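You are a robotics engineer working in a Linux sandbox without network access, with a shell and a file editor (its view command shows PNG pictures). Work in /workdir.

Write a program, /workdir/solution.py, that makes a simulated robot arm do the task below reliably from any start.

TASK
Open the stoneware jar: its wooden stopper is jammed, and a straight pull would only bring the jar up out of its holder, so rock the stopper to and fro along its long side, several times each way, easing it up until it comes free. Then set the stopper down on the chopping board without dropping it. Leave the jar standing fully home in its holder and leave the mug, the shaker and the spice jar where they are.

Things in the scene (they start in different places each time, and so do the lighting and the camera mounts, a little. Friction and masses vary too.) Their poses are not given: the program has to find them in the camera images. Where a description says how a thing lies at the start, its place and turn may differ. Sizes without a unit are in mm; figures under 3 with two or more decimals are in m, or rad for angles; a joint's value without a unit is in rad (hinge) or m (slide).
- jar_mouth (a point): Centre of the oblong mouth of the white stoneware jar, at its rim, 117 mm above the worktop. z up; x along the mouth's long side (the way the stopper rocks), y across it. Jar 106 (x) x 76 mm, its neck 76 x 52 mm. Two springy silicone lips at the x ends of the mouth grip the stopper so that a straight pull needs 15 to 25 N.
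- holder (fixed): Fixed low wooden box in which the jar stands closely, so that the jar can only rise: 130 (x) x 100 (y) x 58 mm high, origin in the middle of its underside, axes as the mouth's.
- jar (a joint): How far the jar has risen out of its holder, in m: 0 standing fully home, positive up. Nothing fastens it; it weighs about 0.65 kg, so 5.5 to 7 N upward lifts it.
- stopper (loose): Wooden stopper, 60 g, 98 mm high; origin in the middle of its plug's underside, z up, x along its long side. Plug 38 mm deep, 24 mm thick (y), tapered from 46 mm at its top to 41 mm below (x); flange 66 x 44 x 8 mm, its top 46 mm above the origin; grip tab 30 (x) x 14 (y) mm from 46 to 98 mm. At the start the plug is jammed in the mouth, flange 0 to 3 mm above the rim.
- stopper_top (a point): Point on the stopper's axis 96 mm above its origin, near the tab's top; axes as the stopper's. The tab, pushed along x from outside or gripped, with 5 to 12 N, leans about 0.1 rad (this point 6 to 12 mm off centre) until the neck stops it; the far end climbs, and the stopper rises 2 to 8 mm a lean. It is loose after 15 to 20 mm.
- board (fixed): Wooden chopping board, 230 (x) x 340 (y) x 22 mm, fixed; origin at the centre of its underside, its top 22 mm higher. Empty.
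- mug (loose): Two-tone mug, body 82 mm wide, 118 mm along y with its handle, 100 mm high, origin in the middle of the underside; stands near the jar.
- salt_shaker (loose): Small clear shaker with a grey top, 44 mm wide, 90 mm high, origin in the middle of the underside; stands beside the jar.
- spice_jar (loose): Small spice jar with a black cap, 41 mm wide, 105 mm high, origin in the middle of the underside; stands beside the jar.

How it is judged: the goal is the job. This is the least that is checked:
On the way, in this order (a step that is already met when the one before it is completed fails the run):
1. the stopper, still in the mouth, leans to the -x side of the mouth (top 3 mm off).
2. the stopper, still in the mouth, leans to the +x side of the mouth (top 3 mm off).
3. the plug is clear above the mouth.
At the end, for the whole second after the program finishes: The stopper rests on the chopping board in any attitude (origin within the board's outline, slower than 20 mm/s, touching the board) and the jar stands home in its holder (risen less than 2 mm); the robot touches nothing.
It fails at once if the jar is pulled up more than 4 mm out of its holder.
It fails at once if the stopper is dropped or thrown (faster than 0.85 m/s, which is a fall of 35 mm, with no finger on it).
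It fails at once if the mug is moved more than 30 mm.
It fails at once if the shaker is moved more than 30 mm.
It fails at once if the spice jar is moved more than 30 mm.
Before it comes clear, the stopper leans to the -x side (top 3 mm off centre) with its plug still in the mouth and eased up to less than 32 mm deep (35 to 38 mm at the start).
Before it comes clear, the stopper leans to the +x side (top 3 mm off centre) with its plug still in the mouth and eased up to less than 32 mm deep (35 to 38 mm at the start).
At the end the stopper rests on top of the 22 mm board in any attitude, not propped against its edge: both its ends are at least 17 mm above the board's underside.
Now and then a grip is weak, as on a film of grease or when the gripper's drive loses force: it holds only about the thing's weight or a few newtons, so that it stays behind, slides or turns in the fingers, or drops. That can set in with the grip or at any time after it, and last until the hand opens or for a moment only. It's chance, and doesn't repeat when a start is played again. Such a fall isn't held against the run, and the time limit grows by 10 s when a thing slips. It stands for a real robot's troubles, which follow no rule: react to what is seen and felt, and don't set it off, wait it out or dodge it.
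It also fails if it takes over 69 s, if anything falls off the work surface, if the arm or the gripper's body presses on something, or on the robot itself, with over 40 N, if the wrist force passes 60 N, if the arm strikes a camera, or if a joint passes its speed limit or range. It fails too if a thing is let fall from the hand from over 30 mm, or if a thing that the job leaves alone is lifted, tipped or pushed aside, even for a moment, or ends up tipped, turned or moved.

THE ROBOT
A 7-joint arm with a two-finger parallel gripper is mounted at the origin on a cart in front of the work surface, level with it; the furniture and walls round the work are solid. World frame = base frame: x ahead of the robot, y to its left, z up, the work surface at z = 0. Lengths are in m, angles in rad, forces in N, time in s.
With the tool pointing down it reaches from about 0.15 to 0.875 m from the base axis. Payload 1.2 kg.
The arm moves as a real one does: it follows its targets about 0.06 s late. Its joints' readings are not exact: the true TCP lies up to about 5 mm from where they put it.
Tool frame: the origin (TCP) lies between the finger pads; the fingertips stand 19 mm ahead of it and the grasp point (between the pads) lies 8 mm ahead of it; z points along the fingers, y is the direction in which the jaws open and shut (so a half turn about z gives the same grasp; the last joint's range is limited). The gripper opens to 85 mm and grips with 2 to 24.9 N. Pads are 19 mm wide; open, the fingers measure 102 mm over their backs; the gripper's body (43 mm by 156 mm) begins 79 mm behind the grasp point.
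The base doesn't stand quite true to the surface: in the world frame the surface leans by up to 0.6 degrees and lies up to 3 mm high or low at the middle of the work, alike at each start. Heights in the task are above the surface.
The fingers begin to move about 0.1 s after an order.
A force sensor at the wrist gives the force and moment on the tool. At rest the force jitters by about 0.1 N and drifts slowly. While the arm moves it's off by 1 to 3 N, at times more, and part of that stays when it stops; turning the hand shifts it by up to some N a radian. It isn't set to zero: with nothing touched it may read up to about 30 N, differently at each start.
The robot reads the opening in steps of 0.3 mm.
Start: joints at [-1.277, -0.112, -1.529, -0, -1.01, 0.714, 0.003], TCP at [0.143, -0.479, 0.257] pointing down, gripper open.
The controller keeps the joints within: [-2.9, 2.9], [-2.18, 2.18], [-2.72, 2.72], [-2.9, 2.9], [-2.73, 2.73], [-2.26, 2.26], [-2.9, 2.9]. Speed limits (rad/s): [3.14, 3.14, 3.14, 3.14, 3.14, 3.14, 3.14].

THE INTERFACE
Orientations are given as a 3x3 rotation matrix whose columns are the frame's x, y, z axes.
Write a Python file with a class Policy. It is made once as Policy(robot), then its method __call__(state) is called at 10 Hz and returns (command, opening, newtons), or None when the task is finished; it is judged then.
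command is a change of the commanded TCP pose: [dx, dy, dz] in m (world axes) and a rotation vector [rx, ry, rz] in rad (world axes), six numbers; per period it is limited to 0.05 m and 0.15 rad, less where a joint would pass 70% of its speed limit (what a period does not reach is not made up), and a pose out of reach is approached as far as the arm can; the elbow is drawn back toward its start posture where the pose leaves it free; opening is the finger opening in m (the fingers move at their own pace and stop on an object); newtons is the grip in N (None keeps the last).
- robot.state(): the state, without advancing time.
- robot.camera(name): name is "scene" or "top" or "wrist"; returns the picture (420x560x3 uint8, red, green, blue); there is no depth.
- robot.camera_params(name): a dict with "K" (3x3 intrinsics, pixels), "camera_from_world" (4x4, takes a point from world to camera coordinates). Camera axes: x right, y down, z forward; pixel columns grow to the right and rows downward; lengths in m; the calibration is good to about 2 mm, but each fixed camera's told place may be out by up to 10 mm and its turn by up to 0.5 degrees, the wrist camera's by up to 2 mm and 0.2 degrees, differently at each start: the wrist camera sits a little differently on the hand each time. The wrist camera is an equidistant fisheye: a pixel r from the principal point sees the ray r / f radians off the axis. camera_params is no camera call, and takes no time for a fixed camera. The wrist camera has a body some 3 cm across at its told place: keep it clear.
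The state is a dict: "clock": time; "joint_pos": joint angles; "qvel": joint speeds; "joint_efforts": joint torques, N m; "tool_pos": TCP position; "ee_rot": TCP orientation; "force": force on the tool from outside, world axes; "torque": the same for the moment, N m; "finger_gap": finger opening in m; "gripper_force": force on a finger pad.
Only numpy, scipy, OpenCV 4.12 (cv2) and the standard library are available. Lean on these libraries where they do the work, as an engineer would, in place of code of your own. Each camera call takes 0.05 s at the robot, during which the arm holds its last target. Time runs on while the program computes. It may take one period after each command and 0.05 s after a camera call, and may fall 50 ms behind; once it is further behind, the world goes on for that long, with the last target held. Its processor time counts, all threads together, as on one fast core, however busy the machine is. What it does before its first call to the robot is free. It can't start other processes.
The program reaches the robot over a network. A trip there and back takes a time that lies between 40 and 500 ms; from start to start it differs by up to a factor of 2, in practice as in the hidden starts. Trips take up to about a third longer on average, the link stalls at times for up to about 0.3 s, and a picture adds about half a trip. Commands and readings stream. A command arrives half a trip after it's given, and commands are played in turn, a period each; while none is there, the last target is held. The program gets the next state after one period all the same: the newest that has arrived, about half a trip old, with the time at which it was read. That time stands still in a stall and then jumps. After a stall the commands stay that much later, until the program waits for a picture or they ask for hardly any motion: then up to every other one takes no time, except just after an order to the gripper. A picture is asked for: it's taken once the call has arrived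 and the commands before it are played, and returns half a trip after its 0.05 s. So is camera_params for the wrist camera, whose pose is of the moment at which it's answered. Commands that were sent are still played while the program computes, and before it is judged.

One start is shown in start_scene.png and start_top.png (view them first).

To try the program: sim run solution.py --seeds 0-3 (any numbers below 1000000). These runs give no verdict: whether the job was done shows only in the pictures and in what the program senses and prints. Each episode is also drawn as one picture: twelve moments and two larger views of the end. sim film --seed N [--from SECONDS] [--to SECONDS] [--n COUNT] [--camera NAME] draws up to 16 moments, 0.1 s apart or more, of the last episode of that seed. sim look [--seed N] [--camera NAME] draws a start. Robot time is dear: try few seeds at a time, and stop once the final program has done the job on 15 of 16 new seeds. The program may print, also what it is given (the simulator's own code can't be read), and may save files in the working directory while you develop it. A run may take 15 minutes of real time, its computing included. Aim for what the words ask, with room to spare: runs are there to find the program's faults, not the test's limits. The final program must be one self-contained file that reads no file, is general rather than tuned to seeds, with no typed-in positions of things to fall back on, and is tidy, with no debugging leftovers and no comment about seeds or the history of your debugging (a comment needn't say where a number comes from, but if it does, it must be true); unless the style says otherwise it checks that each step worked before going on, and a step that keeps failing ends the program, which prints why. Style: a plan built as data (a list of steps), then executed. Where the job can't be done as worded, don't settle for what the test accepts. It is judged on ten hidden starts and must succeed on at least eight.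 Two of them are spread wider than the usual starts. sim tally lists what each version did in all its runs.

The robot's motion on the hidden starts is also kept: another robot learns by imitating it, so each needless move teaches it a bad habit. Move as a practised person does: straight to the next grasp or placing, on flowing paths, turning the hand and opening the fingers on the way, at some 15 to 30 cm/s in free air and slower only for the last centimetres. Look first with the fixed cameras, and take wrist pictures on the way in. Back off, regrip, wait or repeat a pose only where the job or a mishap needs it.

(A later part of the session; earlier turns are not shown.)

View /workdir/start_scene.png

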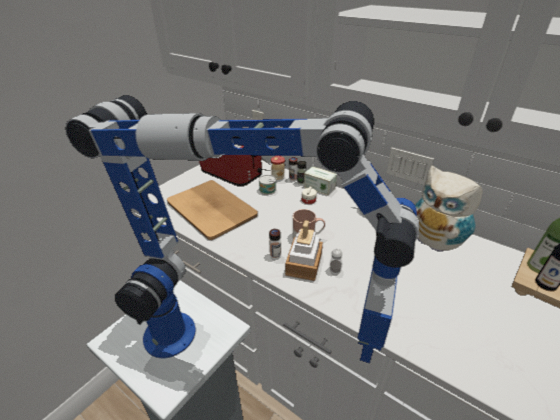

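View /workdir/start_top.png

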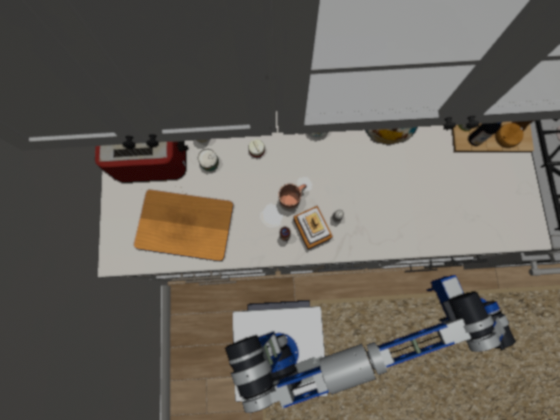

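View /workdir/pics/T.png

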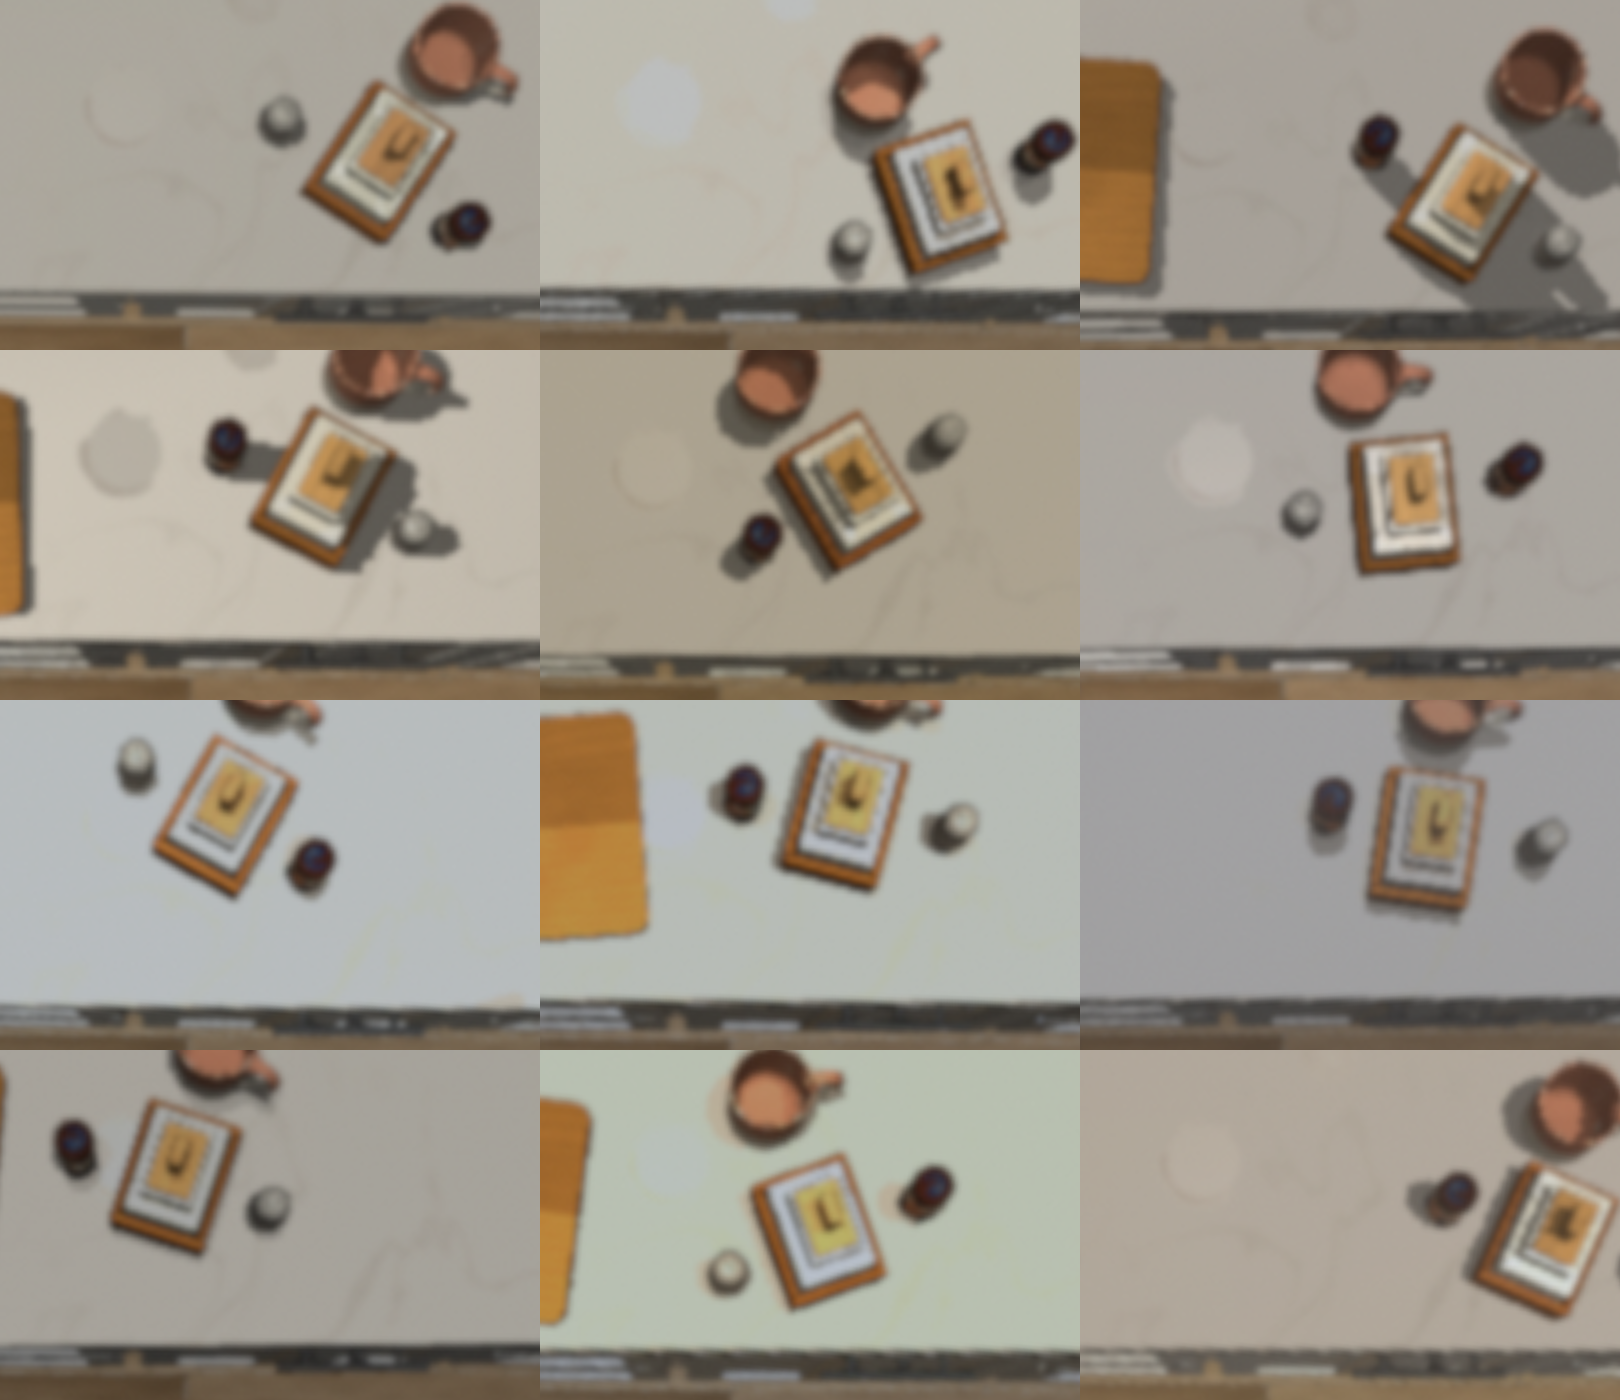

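```bash
cd /workdir; cat > vis.py <<'E'
import cv2
import numpy as np
from scipy.optimize import least_squares
from scipy.spatial.transform import Rotation

HOLDER = (0.130, 0.100, 0.058)
JAR = (0.106, 0.076)
RIM = 0.117
BOARD = (0.230, 0.340, 0.022)
FLANGE = (0.066, 0.044)

def about_z(a):
    return Rotation.from_rotvec([0, 0, a]).as_matrix()

class View:
    def __init__(self, image, params, fisheye):
        self.image, self.K, self.fisheye = image, params["K"], fisheye
        self.R, self.t = params["camera_from_world"][:3, :3], params["camera_from_world"][:3, 3]
        self.eye = -self.R.T @ self.t
    def project(self, points):
        c = points @ self.R.T + self.t
        if self.fisheye:
            r = np.linalg.norm(c[..., :2], axis=-1, keepdims=True) + 1e-12
            xy = c[..., :2] / r * np.arctan2(r, c[..., 2:])
        else:
            xy = c[..., :2] / c[..., 2:]
        return xy * np.diag(self.K)[:2] + self.K[:2, 2]
    def sample(self, layer, points):
        return cv2.remap(layer, self.project(points).astype(np.float32), None, cv2.INTER_LINEAR)

CELL=0.004
def plane(z):
    x, y = np.meshgrid(np.arange(0.2, 0.75, CELL), np.arange(-0.65, 0.75, CELL), indexing="ij")
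    return np.stack([x, y, np.full_like(x, z)], -1)

def woodness(image, white):
    rgb = image.astype(np.float32) / np.float32(white)
    return (rgb[..., 0] - rgb[..., 2]) / (rgb[..., 0] + rgb[..., 2] + 0.1)

def rectangle(size, yaw, reach):
    n = int(reach / CELL)
    x, y = np.mgrid[-n:n + 1, -n:n + 1] * CELL
    u, v = x * np.cos(yaw) + y * np.sin(yaw), y * np.cos(yaw) - x * np.sin(yaw)
    inside = np.minimum(size[0] / 2 - abs(u), size[1] / 2 - abs(v))
    return np.clip(inside / CELL + 0.5, 0, 1).astype(np.float32)

def band(outer, inner, yaw, reach):
    k = rectangle(outer, yaw, reach) - (rectangle(inner, yaw, reach) if inner is not None else 0)
    return k / k.sum()

def grown(size, by):
    return (size[0] + 2 * by, size[1] + 2 * by)

def best_match(score_at, yaws):
    maps = np.array([score_at(y) for y in yaws])
    k, i, j = np.unravel_index(maps.argmax(), maps.shape)
    return plane(0.)[i, j, :2], yaws[k], maps[k, i, j]

def worktop_colour(top):
    px = top.sample(top.image, plane(0.)[::3, ::3]).reshape(-1, 3)
    lum = px.min(1)
    return np.median(px[lum >= np.median(lum)], axis=0)

def find_jar(top, white):
    wood = np.clip(woodness(top.image, white), 0, 0.35)
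    low, high = top.sample(wood, plane(HOLDER[2])), top.sample(wood, plane(RIM+0.008))
    def score(yaw):
        ring = band(HOLDER, JAR, yaw, 0.1) - band(grown(HOLDER, 0.018), grown(HOLDER, 0.006), yaw, 0.1)
        flange = band(FLANGE, None, yaw, 0.06) - band(grown(FLANGE, 0.011), grown(FLANGE, 0.002), yaw, 0.06)
        return np.sqrt(np.maximum(cv2.filter2D(low, -1, ring), 0) * np.maximum(cv2.filter2D(high, -1, flange), 0))
    return best_match(score, np.radians(np.arange(-90, 90, 6)))

def find_board(top, white):
    wood = top.sample(np.clip(woodness(top.image, white), 0, 0.35), plane(BOARD[2]))
    def score(yaw):
        return cv2.filter2D(wood, -1, band(BOARD, None, yaw, 0.24) - band(grown(BOARD, 0.02), BOARD, yaw, 0.24))
    return best_match(score, np.radians(np.arange(-90, 90, 6)))
E
cat > t1.py <<'E'
import pickle,glob,time
from vis import *
cv2.setNumThreads(1)
L=[]
for f in sorted(glob.glob('data/g*')):
    d=pickle.load(open(f,'rb')); v=View(d['top'],d['top_p'],False)
    t=time.time(); w=worktop_colour(v); j=find_jar(v,w); t1=time.time(); b=find_board(v,w); print(f,w,j,b,t1-t,time.time()-t1)
    im=d['top'].copy()
    for (c,y,s),S in ((j,HOLDER),(b,BOARD)):
        P=np.array([[1,1,2],[1,-1,2],[-1,-1,2],[-1,1,2]])*np.array(S)/2@about_z(y).T+[*c,0]
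        cv2.polylines(im,[np.round(v.project(P)).astype(int)],True,(0,255,0))
    L.append(im[130:310,80:440])
cv2.imwrite('pics/T.png',np.vstack([np.hstack(L[i:i+3]) for i in range(0,12,3)])[...,::-1])
E
python3 t1.py
```

View /workdir/pics/T.png

```text
data/g0_1125.pkl [170. 165. 155.] (array([ 0.44 , -0.258]), np.float64(-0.6283185307179586), np.float32(0.20136409)) (array([0.472, 0.374]), np.float64(0.10471975511965978), np.float32(0.30916741)) 0.17699718475341797 0.0868687629699707
data/g10_958.pkl [188. 185. 174.] (array([ 0.404, -0.278]), np.float64(0.3141592653589793), np.float32(0.20893054)) (array([0.5  , 0.326]), np.float64(0.0), np.float32(0.31969035)) 0.14745283126831055 0.08403539657592773
data/g11_3655.pkl [167. 161. 153.] (array([ 0.396, -0.262]), np.float64(-0.5235987755982988), np.float32(0.20733383)) (array([0.444, 0.214]), np.float64(-0.10471975511965978), np.float32(0.31173044)) 0.14793133735656738 0.08325982093811035
data/g1_3727.pkl [195. 188. 174.] (array([ 0.464, -0.202]), np.float64(-0.5235987755982988), np.float32(0.20640187)) (array([0.448, 0.274]), np.float64(0.0), np.float32(0.31691858)) 0.1488497257232666 0.08489871025085449
data/g2_6213.pkl [171. 162. 144.] (array([ 0.46 , -0.186]), np.float64(0.5235987755982988), np.float32(0.21272792)) (array([0.504, 0.346]), np.float64(0.10471975511965978), np.float32(0.32046238)) 0.15153193473815918 0.08625102043151855
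data/g3_7030.pkl [170. 166. 159.] (array([ 0.448, -0.202]), np.float64(0.10471975511965978), np.float32(0.19627035)) (array([0.448, 0.346]), np.float64(-0.10471975511965978), np.float32(0.30797717)) 0.14943575859069824 0.08508706092834473
data/g4_5854.pkl [183. 188. 189.] (array([ 0.488, -0.106]), np.float64(-0.5235987755982988), np.float32(0.2295644)) (array([0.468, 0.378]), np.float64(0.20943951023931956), np.float32(0.3251556)) 0.1475074291229248 0.08309245109558105
data/g5_4816.pkl [183. 188. 182.] (array([ 0.488, -0.186]), np.float64(-0.3141592653589793), np.float32(0.21323985)) (array([0.472, 0.19 ]), np.float64(0.10471975511965978), np.float32(0.31584513)) 0.14655208587646484 0.08518457412719727
data/g6_8969.pkl [160. 160. 161.] (array([ 0.464, -0.226]), np.float64(-0.10471975511965978), np.float32(0.16904879)) (array([0.48 , 0.398]), np.float64(-0.20943951023931956), np.float32(0.31832263)) 0.14901137351989746 0.08756041526794434
data/g7_2944.pkl [166. 163. 154.] (array([ 0.476, -0.054]), np.float64(-0.3141592653589793), np.float32(0.21525058)) (array([0.496, 0.298]), np.float64(-0.10471975511965978), np.float32(0.32415602)) 0.15165066719055176 0.08698391914367676
data/g8_1107.pkl [184. 192. 176.] (array([ 0.42 , -0.158]), np.float64(0.3141592653589793), np.float32(0.20444484)) (array([0.464, 0.254]), np.float64(-0.10471975511965978), np.float32(0.31737348)) 0.15120172500610352 0.08645892143249512
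data/g9_9172.pkl [177. 167. 155.] (array([ 0.412, -0.346]), np.float64(-0.4188790204786391), np.float32(0.18739827)) (array([0.464, 0.314]), np.float64(0.20943951023931956), np.float32(0.30700275)) 0.15073847770690918 0.08626246452331543
```

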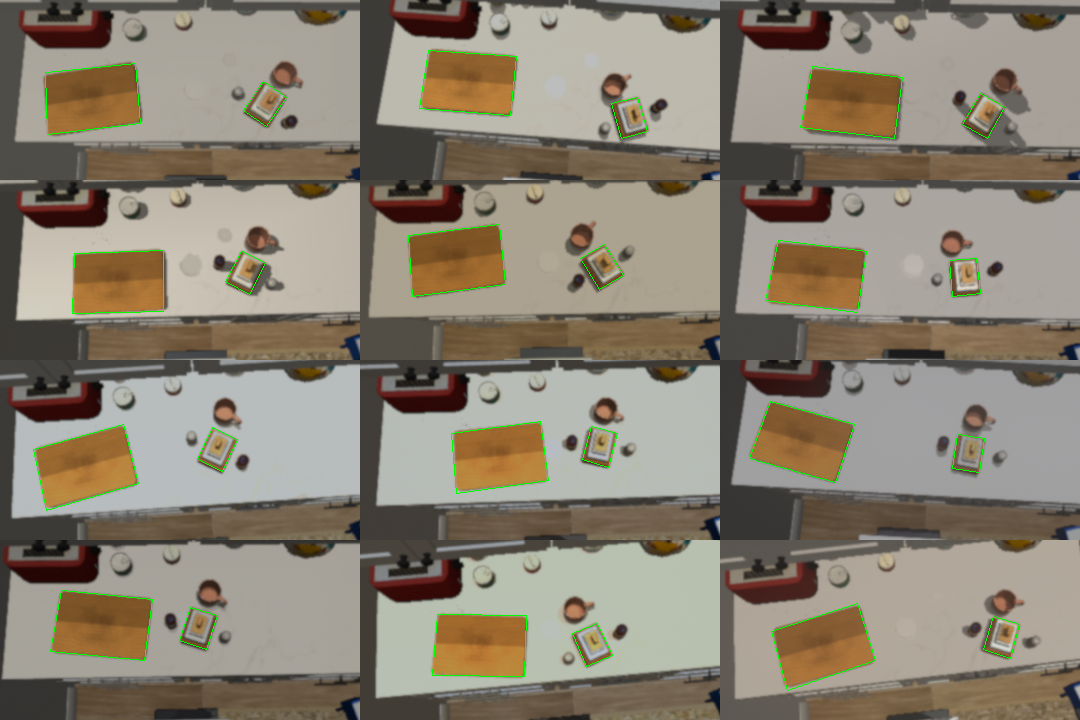

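```bash
cd /workdir; cat > t2.py <<'E'
import pickle,glob,time
from vis import *
d=pickle.load(open('data/g0_1125.pkl','rb'))
P=[d[n]['K']@d[n]['camera_from_world'][:3] for n in('scene_p','top_p')]
a=np.array([(205,61),(218,63),(459,106),(488,111),(335,128),(388,232)],float).T;b=np.array([(133,138),(158,138),(460,139),(485,139),(470,335),(490,340)],float).T
X=cv2.triangulatePoints(*P,a,b);print((X[:3]/X[3]).T)
E
python3 t2.py
cat vis.py > e1.py; cat >> e1.py <<'E'
import pickle
class Policy:
    def __init__(s, robot):
        s.r=robot; s.g=s.run()
    def __call__(s, st):
        s.st=st
        return next(s.g,None)
    def move(s,p,R,T,op):
        p0,R0=s.p.copy(),s.R.copy(); w=Rotation.from_matrix(R@R0.T).as_rotvec(); n=int(T*10); l=0
        for i in range(1,n+1):
            u=i/n; u=u*u*(3-2*u)
            yield np.r_[(p-p0)*(u-l),w*(u-l)],op,None
            l=u
        s.p,s.R=p,R
    def run(s):
        s.p,s.R=s.st['tool_pos'],s.st['ee_rot']
        v=View(s.r.camera('top'),s.r.camera_params('top'),False); w=worktop_colour(v); c,y,_=find_jar(v,w)
        R=about_z(y)@np.diag([-1.,1,-1]); D=[]
        for z,T in((0.255,2.5),(0.22,.6)):
            yield from s.move(np.r_[c,z],R,T,0.05)
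            im=s.r.camera('wrist'); p=s.r.camera_params('wrist')
            for i in range(6):
                yield np.zeros(6),0.05,None
                print(s.st['clock'],(s.st['tool_pos']-s.p)*1e3,Rotation.from_matrix(s.st['ee_rot']@R.T).as_rotvec(),s.st['force'])
            print(s.st['joint_pos'])
            D.append((im,p,s.st))
        pickle.dump((c,y,D),open('/workdir/data/w%d.pkl'%(int(v.image.sum())%10000),'wb'))
E
sim run e1.py --seeds 0-2
python3 -c "
import pickle,glob,cv2,numpy as np
cv2.imwrite('pics/W.png',np.hstack([np.vstack([x[0] for x in pickle.load(open(f,'rb'))[2]]) for f in glob.glob('data/w*')])[...,::-1])"
```

View /workdir/pics/W.png

```text
[[ 0.60699482  0.33969146  0.53003964]
 [ 0.60596514  0.27792742  0.5311406 ]
 [ 0.60438359 -0.47394386  0.52405816]
 [ 0.6035185  -0.53550969  0.52458367]
 [ 0.14607795 -0.3930947   0.62873184]
 [ 0.12205762 -0.49771062  0.50416948]]
seed 0: ran (6.69 s, 0.17 s of it while the program computed)
  peaks (forces smoothed over 0.04 s; joint_speed as a share of its limit): {'wrist_N': 0.64, 'joint_speed': 0.16}
  printed:
    3.225 [ 1.57389082 -2.83581905  4.62028512] [-0.00639151 -0.00849083  0.0014023 ] [  3.83412163   8.21301064 -14.21531548]
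    3.35 [ 0.99332232 -3.88274784  4.60590158] [-0.00641746 -0.00848181 -0.00092474] [  3.54140009   8.30907041 -14.10580593]
    3.45 [ 0.31990596 -5.03545828  4.61735698] [-0.00700291 -0.00822058 -0.00321804] [  3.03228951   8.05044098 -14.12067624]
    3.55 [ 0.62114487 -4.5764596   4.67522072] [-0.00701159 -0.00836616 -0.00218255] [  3.34890003   8.52145601 -14.31045372]
    3.6417 [ 0.59703083 -4.55323797  4.62645306] [-0.00689584 -0.00825716 -0.00215659] [  3.42435196   8.45401993 -14.57968654]
    3.75 [ 0.36346842 -4.90192183  4.59451564] [-0.006816   -0.00822507 -0.00296554] [  3.63904133   8.88170284 -14.75975304]
    [-0.53392509 -0.08815885 -1.50600614 -0.00171441 -0.99652206  0.71667655
      0.09710675]
    4.775 [ 2.30829632 -2.09395881  4.52303477] [-0.00673036 -0.00890462  0.00349288] [  3.43528901   8.32062151 -14.11813696]
    4.8833 [ 2.33871878 -2.08558533  4.52371687] [-0.00665137 -0.00902186  0.00337458] [  3.48633013   8.4645008  -14.25007164]
    4.9833 [ 2.34121738 -2.09409327  4.52466231] [-0.00666849 -0.00902982  0.00342151] [  3.60601856   8.51410322 -14.37279133]
    5.0833 [ 2.35363621 -2.07937494  4.52041363] [-0.0066545  -0.00906563  0.00341271] [  3.57551292   8.4213595  -14.19997196]
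    5.1667 [ 2.36644832 -2.11867674  4.55960131] [-0.00673105 -0.00918635  0.00335284] [  3.39132093   8.08239087 -14.1673415 ]
    5.275 [ 2.35076658 -2.08569877  4.52551303] [-0.00666605 -0.00906212  0.00344155] [  3.43514647   8.28395515 -14.11840919]
    [-5.27635935e-01 -8.40503749e-02 -1.56976935e+00 -1.18070833e-03
     -9.78442469e-01  6.66243140e-01  9.71472548e-02]
seed 1: ran (6.77 s, 0.17 s of it while the program computed)
  peaks (forces smoothed over 0.04 s; joint_speed as a share of its limit): {'wrist_N': 1.7, 'joint_speed': 0.2}
  printed:
    3.2667 [ 1.79135188 -1.92828665  4.65812998] [ 0.00619568 -0.00865188  0.00453875] [ 1.33572953 -6.69366381 -3.748889  ]
    3.375 [ 1.61880692 -2.58218671  4.68448548] [ 0.00614675 -0.00884592  0.00270408] [ 1.02114644 -6.56391156 -3.68173575]
    3.4833 [ 1.42302173 -3.51370169  4.71084121] [ 0.00598304 -0.00929302  0.00051693] [ 1.5352595  -6.50173222 -3.65377845]
    3.5833 [ 1.05829656 -4.52432029  4.6738141 ] [ 0.0057808  -0.00939393 -0.00170369] [ 1.31310033 -6.64730254 -4.12920025]
    3.6833 [ 1.20090935 -4.34092537  4.6525214 ] [ 0.00580993 -0.00953896 -0.00140105] [ 1.56411228 -6.56470102 -3.9108626 ]
    3.775 [ 1.17659335 -4.46200318  4.68219211] [ 0.00567229 -0.00961869 -0.00169214] [ 1.44634283 -6.51973853 -3.96874342]
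    [-0.39570477 -0.11964455 -1.53266148  0.0090388  -1.01118394  0.710689
     -0.91622107]
    4.8333 [ 2.32391622 -2.0805255   4.53647828] [ 0.00569927 -0.00979137  0.00325894] [ 1.25464028 -6.61087512 -3.35538583]
    4.925 [ 2.3349663  -2.07021585  4.54423051] [ 0.00572165 -0.00982398  0.00332703] [ 1.25281933 -6.72459257 -3.42747453]
    5.0333 [ 2.35260503 -2.07735721  4.54547681] [ 0.0057227  -0.00987963  0.00333109] [ 1.32656259 -6.82677406 -3.37179003]
    5.1333 [ 2.35336224 -2.07816444  4.55293238] [ 0.00570868 -0.0098876   0.00336402] [ 1.52358344 -6.6435651  -3.26435241]
    5.2333 [ 2.33509057 -2.07147936  4.52136143] [ 0.00575434 -0.00981501  0.00341667] [ 1.32865001 -6.47484343 -3.14153849]
    5.3333 [ 2.36411541 -2.09646917  4.53933531] [ 0.00567183 -0.00988189  0.0034302 ] [ 1.2437134  -6.43834486 -3.32506245]
    [-0.3904393  -0.11574868 -1.59702323  0.00904867 -0.99277749  0.66057298
     -0.91669073]
seed 2: ran (6.92 s, 0.17 s of it while the program computed)
  peaks (forces smoothed over 0.04 s; joint_speed as a share of its limit): {'wrist_N': 0.56, 'joint_speed': 0.18}
  printed:
    3.3167 [ 1.61585813 -2.62743588  4.65961044] [-0.00536673 -0.00895488  0.00145574] [ -0.23387502  -3.25141765 -11.84259773]
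    3.425 [ 1.34996078 -3.43567274  4.70420764] [-5.53183245e-03 -9.13755226e-03 -1.44122871e-06] [-1.16253507e-02 -3.17180784e+00 -1.20966846e+01]
    3.5333 [ 0.92567866 -4.4814438   4.72538225] [-0.00558375 -0.00921804 -0.00214854] [  0.13629594  -3.10043138 -12.11042404]
    3.6 [ 0.71974109 -4.94494589  4.76926474] [-0.00604135 -0.00909853 -0.0028164 ] [ -0.33498844  -3.19850056 -11.69674361]
    3.7167 [ 0.95913041 -4.57261545  4.7160493 ] [-0.00600849 -0.00931621 -0.00197659] [ -0.43558774  -3.11391824 -12.04773706]
    3.825 [ 0.90952223 -4.80730479  4.73058878] [-0.00606228 -0.00947018 -0.00239782] [ -0.36809662  -2.85862182 -11.86471601]
    [-0.41417745 -0.09865911 -1.51492895 -0.00177    -1.00057581  0.71363972
      0.11155646]
    5.0083 [ 2.30956033 -2.09140969  4.50332186] [-0.00574228 -0.00978244  0.00354241] [-5.16870236e-03 -3.12946774e+00 -1.21504526e+01]
    5.1 [ 2.28347336 -2.13545856  4.48370478] [-0.00573729 -0.00972617  0.00338278] [  0.02621661  -3.04143212 -12.14070513]
    5.175 [ 2.29008014 -2.15870133  4.50432352] [-0.00577975 -0.00977449  0.00343099] [ -0.11289291  -2.89872526 -12.11201601]
    5.3 [ 2.33869121 -2.09622743  4.49343635] [-0.00571928 -0.00981793  0.00348809] [ -0.20977805  -2.87618087 -12.09492964]
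    5.3917 [ 2.32392821 -2.1239693   4.5203585 ] [-0.0057862  -0.0098666   0.00345664] [ -0.25788368  -3.02499524 -12.01034159]
    5.5083 [ 2.2680347  -2.11115077  4.46320558] [-0.00572487 -0.00966643  0.00346008] [ -0.45331866  -3.02838449 -11.86476855]
    [-4.08538581e-01 -9.44528492e-02 -1.57903786e+00 -1.39817922e-03
     -9.82437917e-01  6.63422011e-01  1.11487456e-01]
seed 0 drawn, picture: /workdir/pics/film_15_0.png
seed 1 drawn, picture: /workdir/pics/film_15_1.png
seed 2 drawn, picture: /workdir/pics/film_15_2.png
3 run
```

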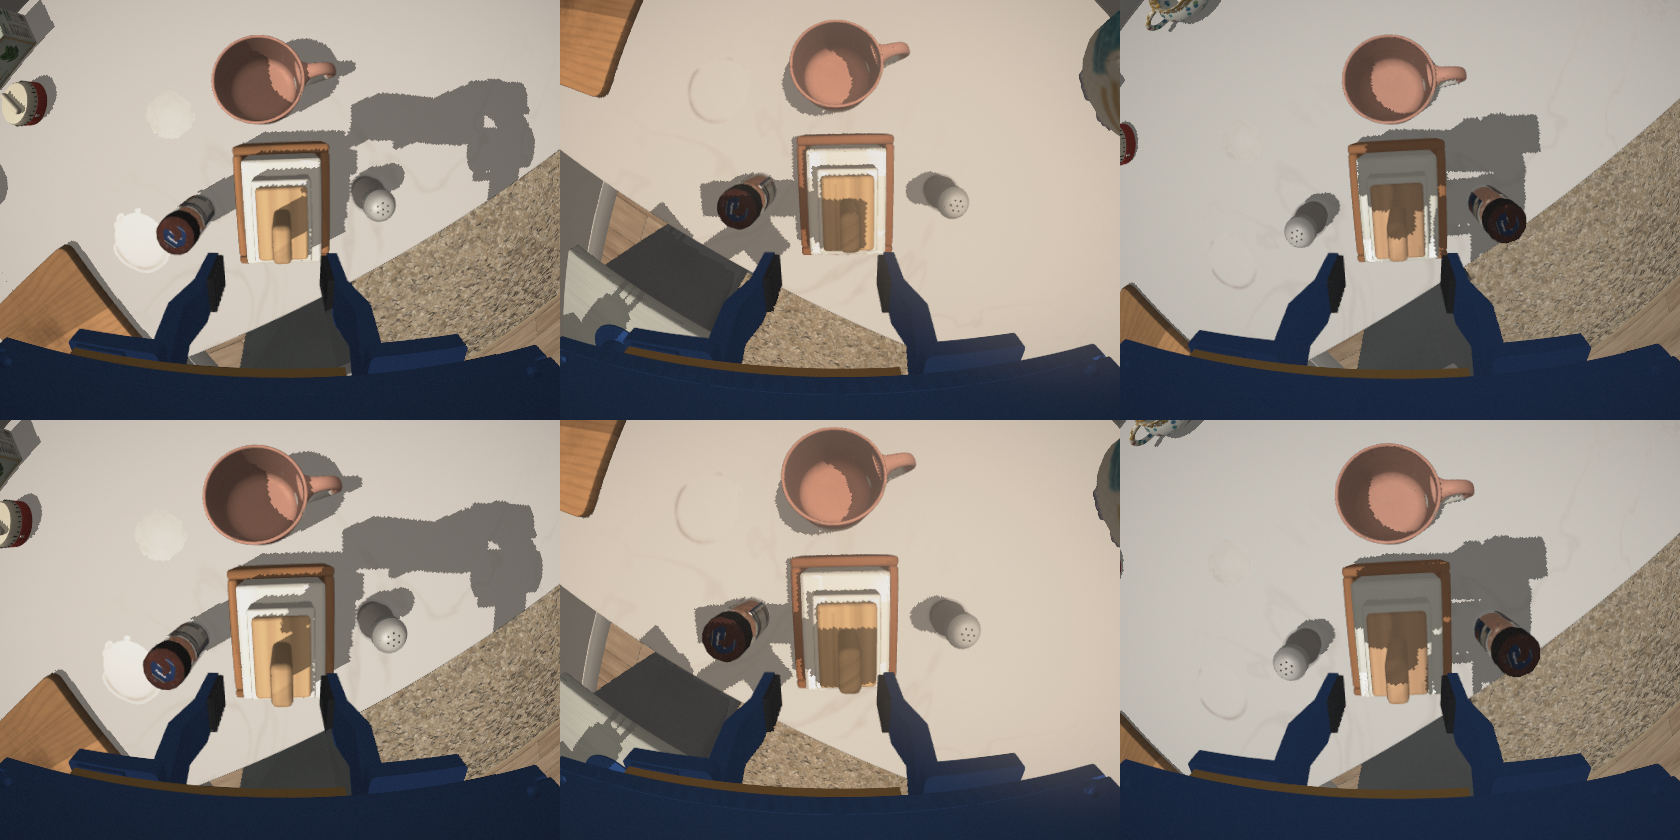

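```bash
cd /workdir; cat > t3.py <<'E'
import pickle,glob
from vis import *
L=[]
for f in sorted(glob.glob('data/w*')):
    c,y,D=pickle.load(open(f,'rb'))
    im,p,st=D[1]
    px=im[:250].reshape(-1,3);l=px.min(1);w=np.median(px[l>=np.median(l)],0)
    wd=np.clip(woodness(im,w)/0.5,0,1)*255
    a=cv2.resize(im[120:310,200:370],None,fx=3,fy=3,interpolation=cv2.INTER_CUBIC)
    b=cv2.resize(wd[120:310,200:370].astype('u1'),None,fx=3,fy=3,interpolation=cv2.INTER_CUBIC)
    L.append(np.vstack([a,np.dstack([b]*3)]))
cv2.imwrite('pics/W.png',np.hstack(L)[...,::-1])
E
python3 t3.py
```

View /workdir/pics/W.png

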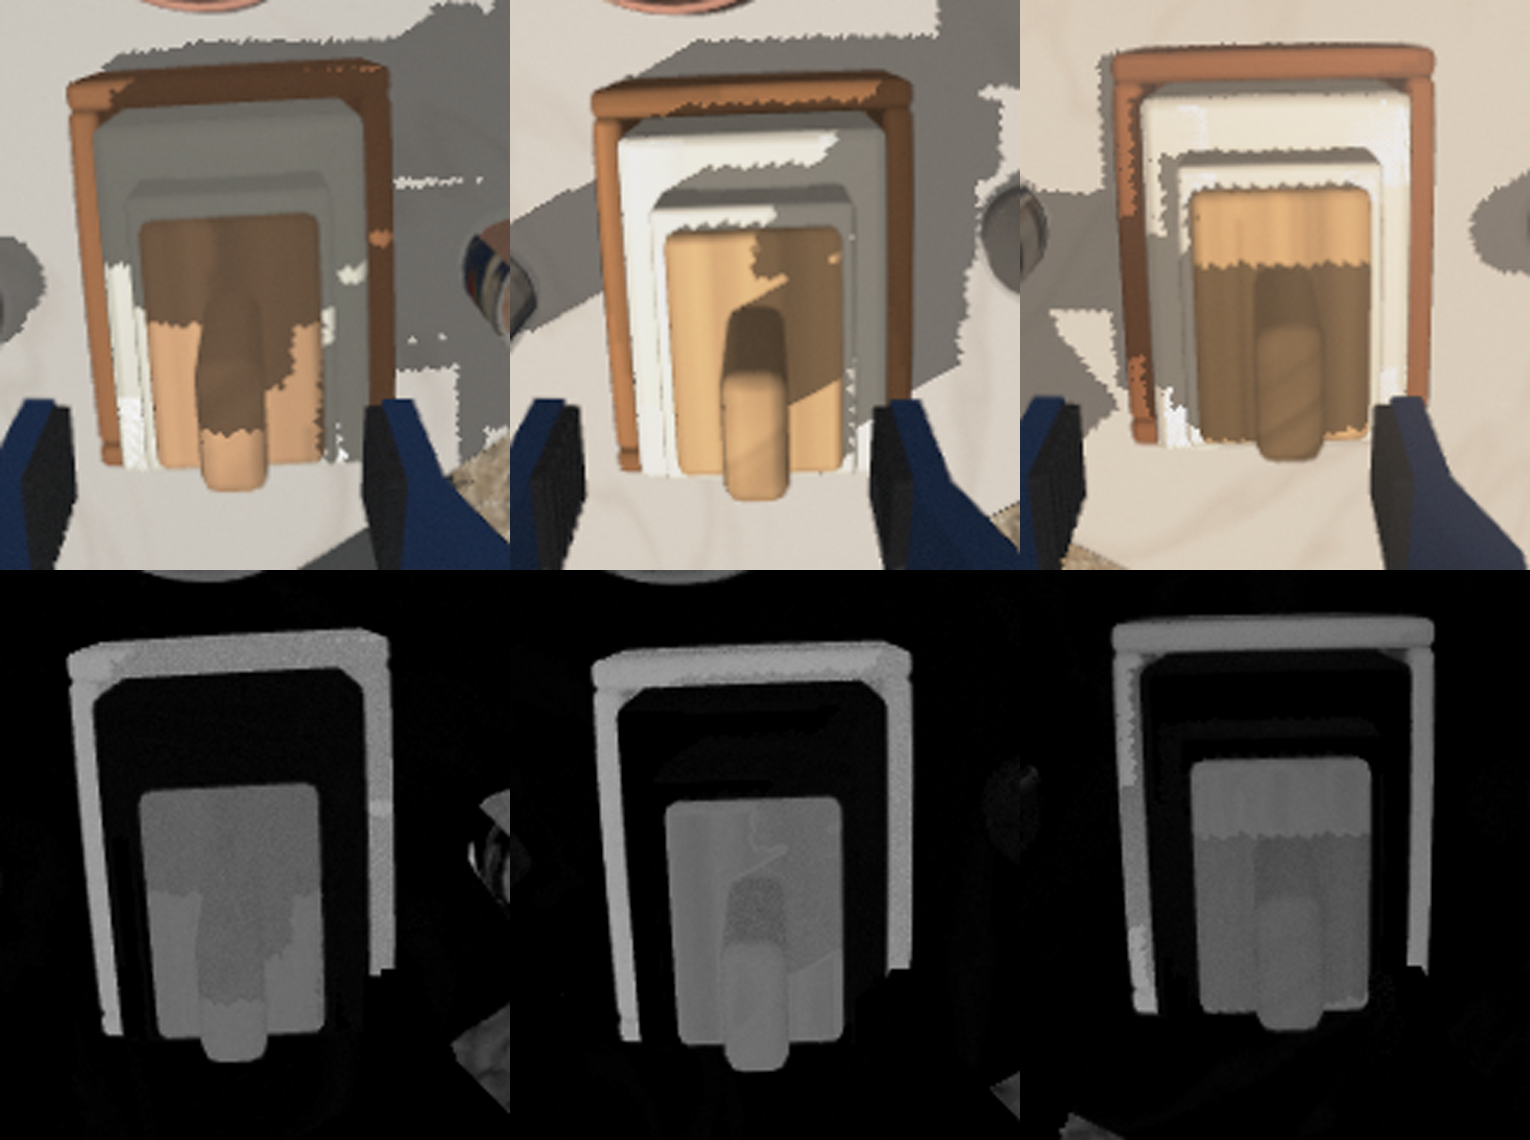

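```bash
cd /workdir; cat >> vis.py <<'E'

def block(low, high, z0, z1):
    return np.array([[sx * s[0] / 2, sy * s[1] / 2, z] for s, z in ((low, z0), (high, z1)) for sx in (-1, 1) for sy in (-1, 1)])
TAB=(0.030,0.014)
PARTS = [block((0.041, 0.024), (0.046, 0.024), 0, 0.038), block(FLANGE, FLANGE, 0.038, 0.046), block(TAB, TAB, 0.046, 0.098)]

def rays(view, px):
    xy = (px - view.K[:2, 2]) / np.diag(view.K)[:2]
    if view.fisheye:
        r = np.linalg.norm(xy, axis=-1, keepdims=True) + 1e-12
        xy = xy * np.tan(r) / r
    return xy

def outline_distance(view, xy, pos, rot, parts):
    out = []
    for part in parts:
        c = (part @ rot.T + pos) @ view.R.T + view.t
        q = c[:, :2] / c[:, 2:]
        q = q[cv2.convexHull(q.astype(np.float32), returnPoints=False).ravel()]
        e = np.roll(q, -1, 0) - q
        n = np.c_[e[:, 1], -e[:, 0]] / (np.linalg.norm(e, axis=1, keepdims=True)+1e-12)
        out.append((xy @ n.T - (n * q).sum(1)).max(1))
    return np.min(out, 0) * view.K[0, 0]

def edge_points(wood, level):
    pts=[]
    w=wood-level
    for ax in (0,1):
        a,b=(w[:-1],w[1:]) if ax==0 else (w[:,:-1],w[:,1:])
        i,j=np.nonzero(a*b<0); f=a[i,j]/(a[i,j]-b[i,j])
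        pts.append(np.c_[j+f*ax,i+f*(1-ax)])
    return np.vstack(pts)

def fit_in_jar(view, c, yaw):
    px=view.image[:250:4,::4].reshape(-1,3);l=px.min(1);w=np.median(px[l>=np.median(l)],0)
    wood=woodness(view.image,w)
    g=np.mgrid[-25:26,-25:26].transpose(1,2,0)*CELL+c
    P=np.dstack([g,np.full(g.shape[:2],0.125)])
    im=view.sample(np.clip(wood,0,.22),P)
    yaws=yaw+np.radians(np.arange(-12,13,3))
    m=np.array([cv2.filter2D(im,-1,band(FLANGE, None, y, 0.06) - band(grown(FLANGE, 0.008), FLANGE, y, 0.06)) for y in yaws])
    k,i,j=np.unravel_index(m.argmax(),m.shape)
    q=np.r_[g[i,j],0.0805,yaws[k]]
    xy=rays(view,edge_points(wood,0.13))
    for gate in (6,2.5):
        near=xy[abs(outline_distance(view,xy,q[:3],about_z(q[3]),PARTS[1:]))<gate]
        r=least_squares(lambda q:np.r_[outline_distance(view,near,q[:3],about_z(q[3]),PARTS[1:])],q,loss='cauchy',f_scale=.7,x_scale=[.001,.001,.003,.02])
        q=r.x
    return q,len(near),np.median(abs(r.fun)),m.max()
E
cat > t4.py <<'E'
import pickle,glob,time
from vis import *
np.set_printoptions(precision=4,suppress=True)
for f in sorted(glob.glob('data/w*')):
    c,y,D=pickle.load(open(f,'rb'))
    for im,p,st in D:
        t=time.time();print(c,round(y,3),fit_in_jar(View(im,p,True),c,y),time.time()-t)
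E
python3 t4.py
```

```text
[ 0.44  -0.258] -0.628 (array([ 0.4288, -0.2559,  0.0776, -0.574 ]), 259, np.float64(0.10643913200354027), np.float32(0.1555069)) 0.03509116172790527
[ 0.44  -0.258] -0.628 (array([ 0.4292, -0.256 ,  0.0775, -0.5744]), 293, np.float64(0.1519396162883065), np.float32(0.15085855)) 0.025616168975830078
[ 0.464 -0.202] -0.524 (array([ 0.4479, -0.2027,  0.075 , -0.4855]), 252, np.float64(0.1359147311255749), np.float32(0.16888626)) 0.02164459228515625
[ 0.464 -0.202] -0.524 (array([ 0.4482, -0.2023,  0.0751, -0.487 ]), 279, np.float64(0.18044371025756858), np.float32(0.16101074)) 0.025696277618408203
[ 0.46  -0.186] 0.524 (array([ 0.4629, -0.2013,  0.0769,  0.5486]), 258, np.float64(0.12997145135998395), np.float32(0.14816344)) 0.0219724178314209
[ 0.46  -0.186] 0.524 (array([ 0.4627, -0.2008,  0.0763,  0.5451]), 287, np.float64(0.14369212968839848), np.float32(0.13795708)) 0.022437334060668945
```

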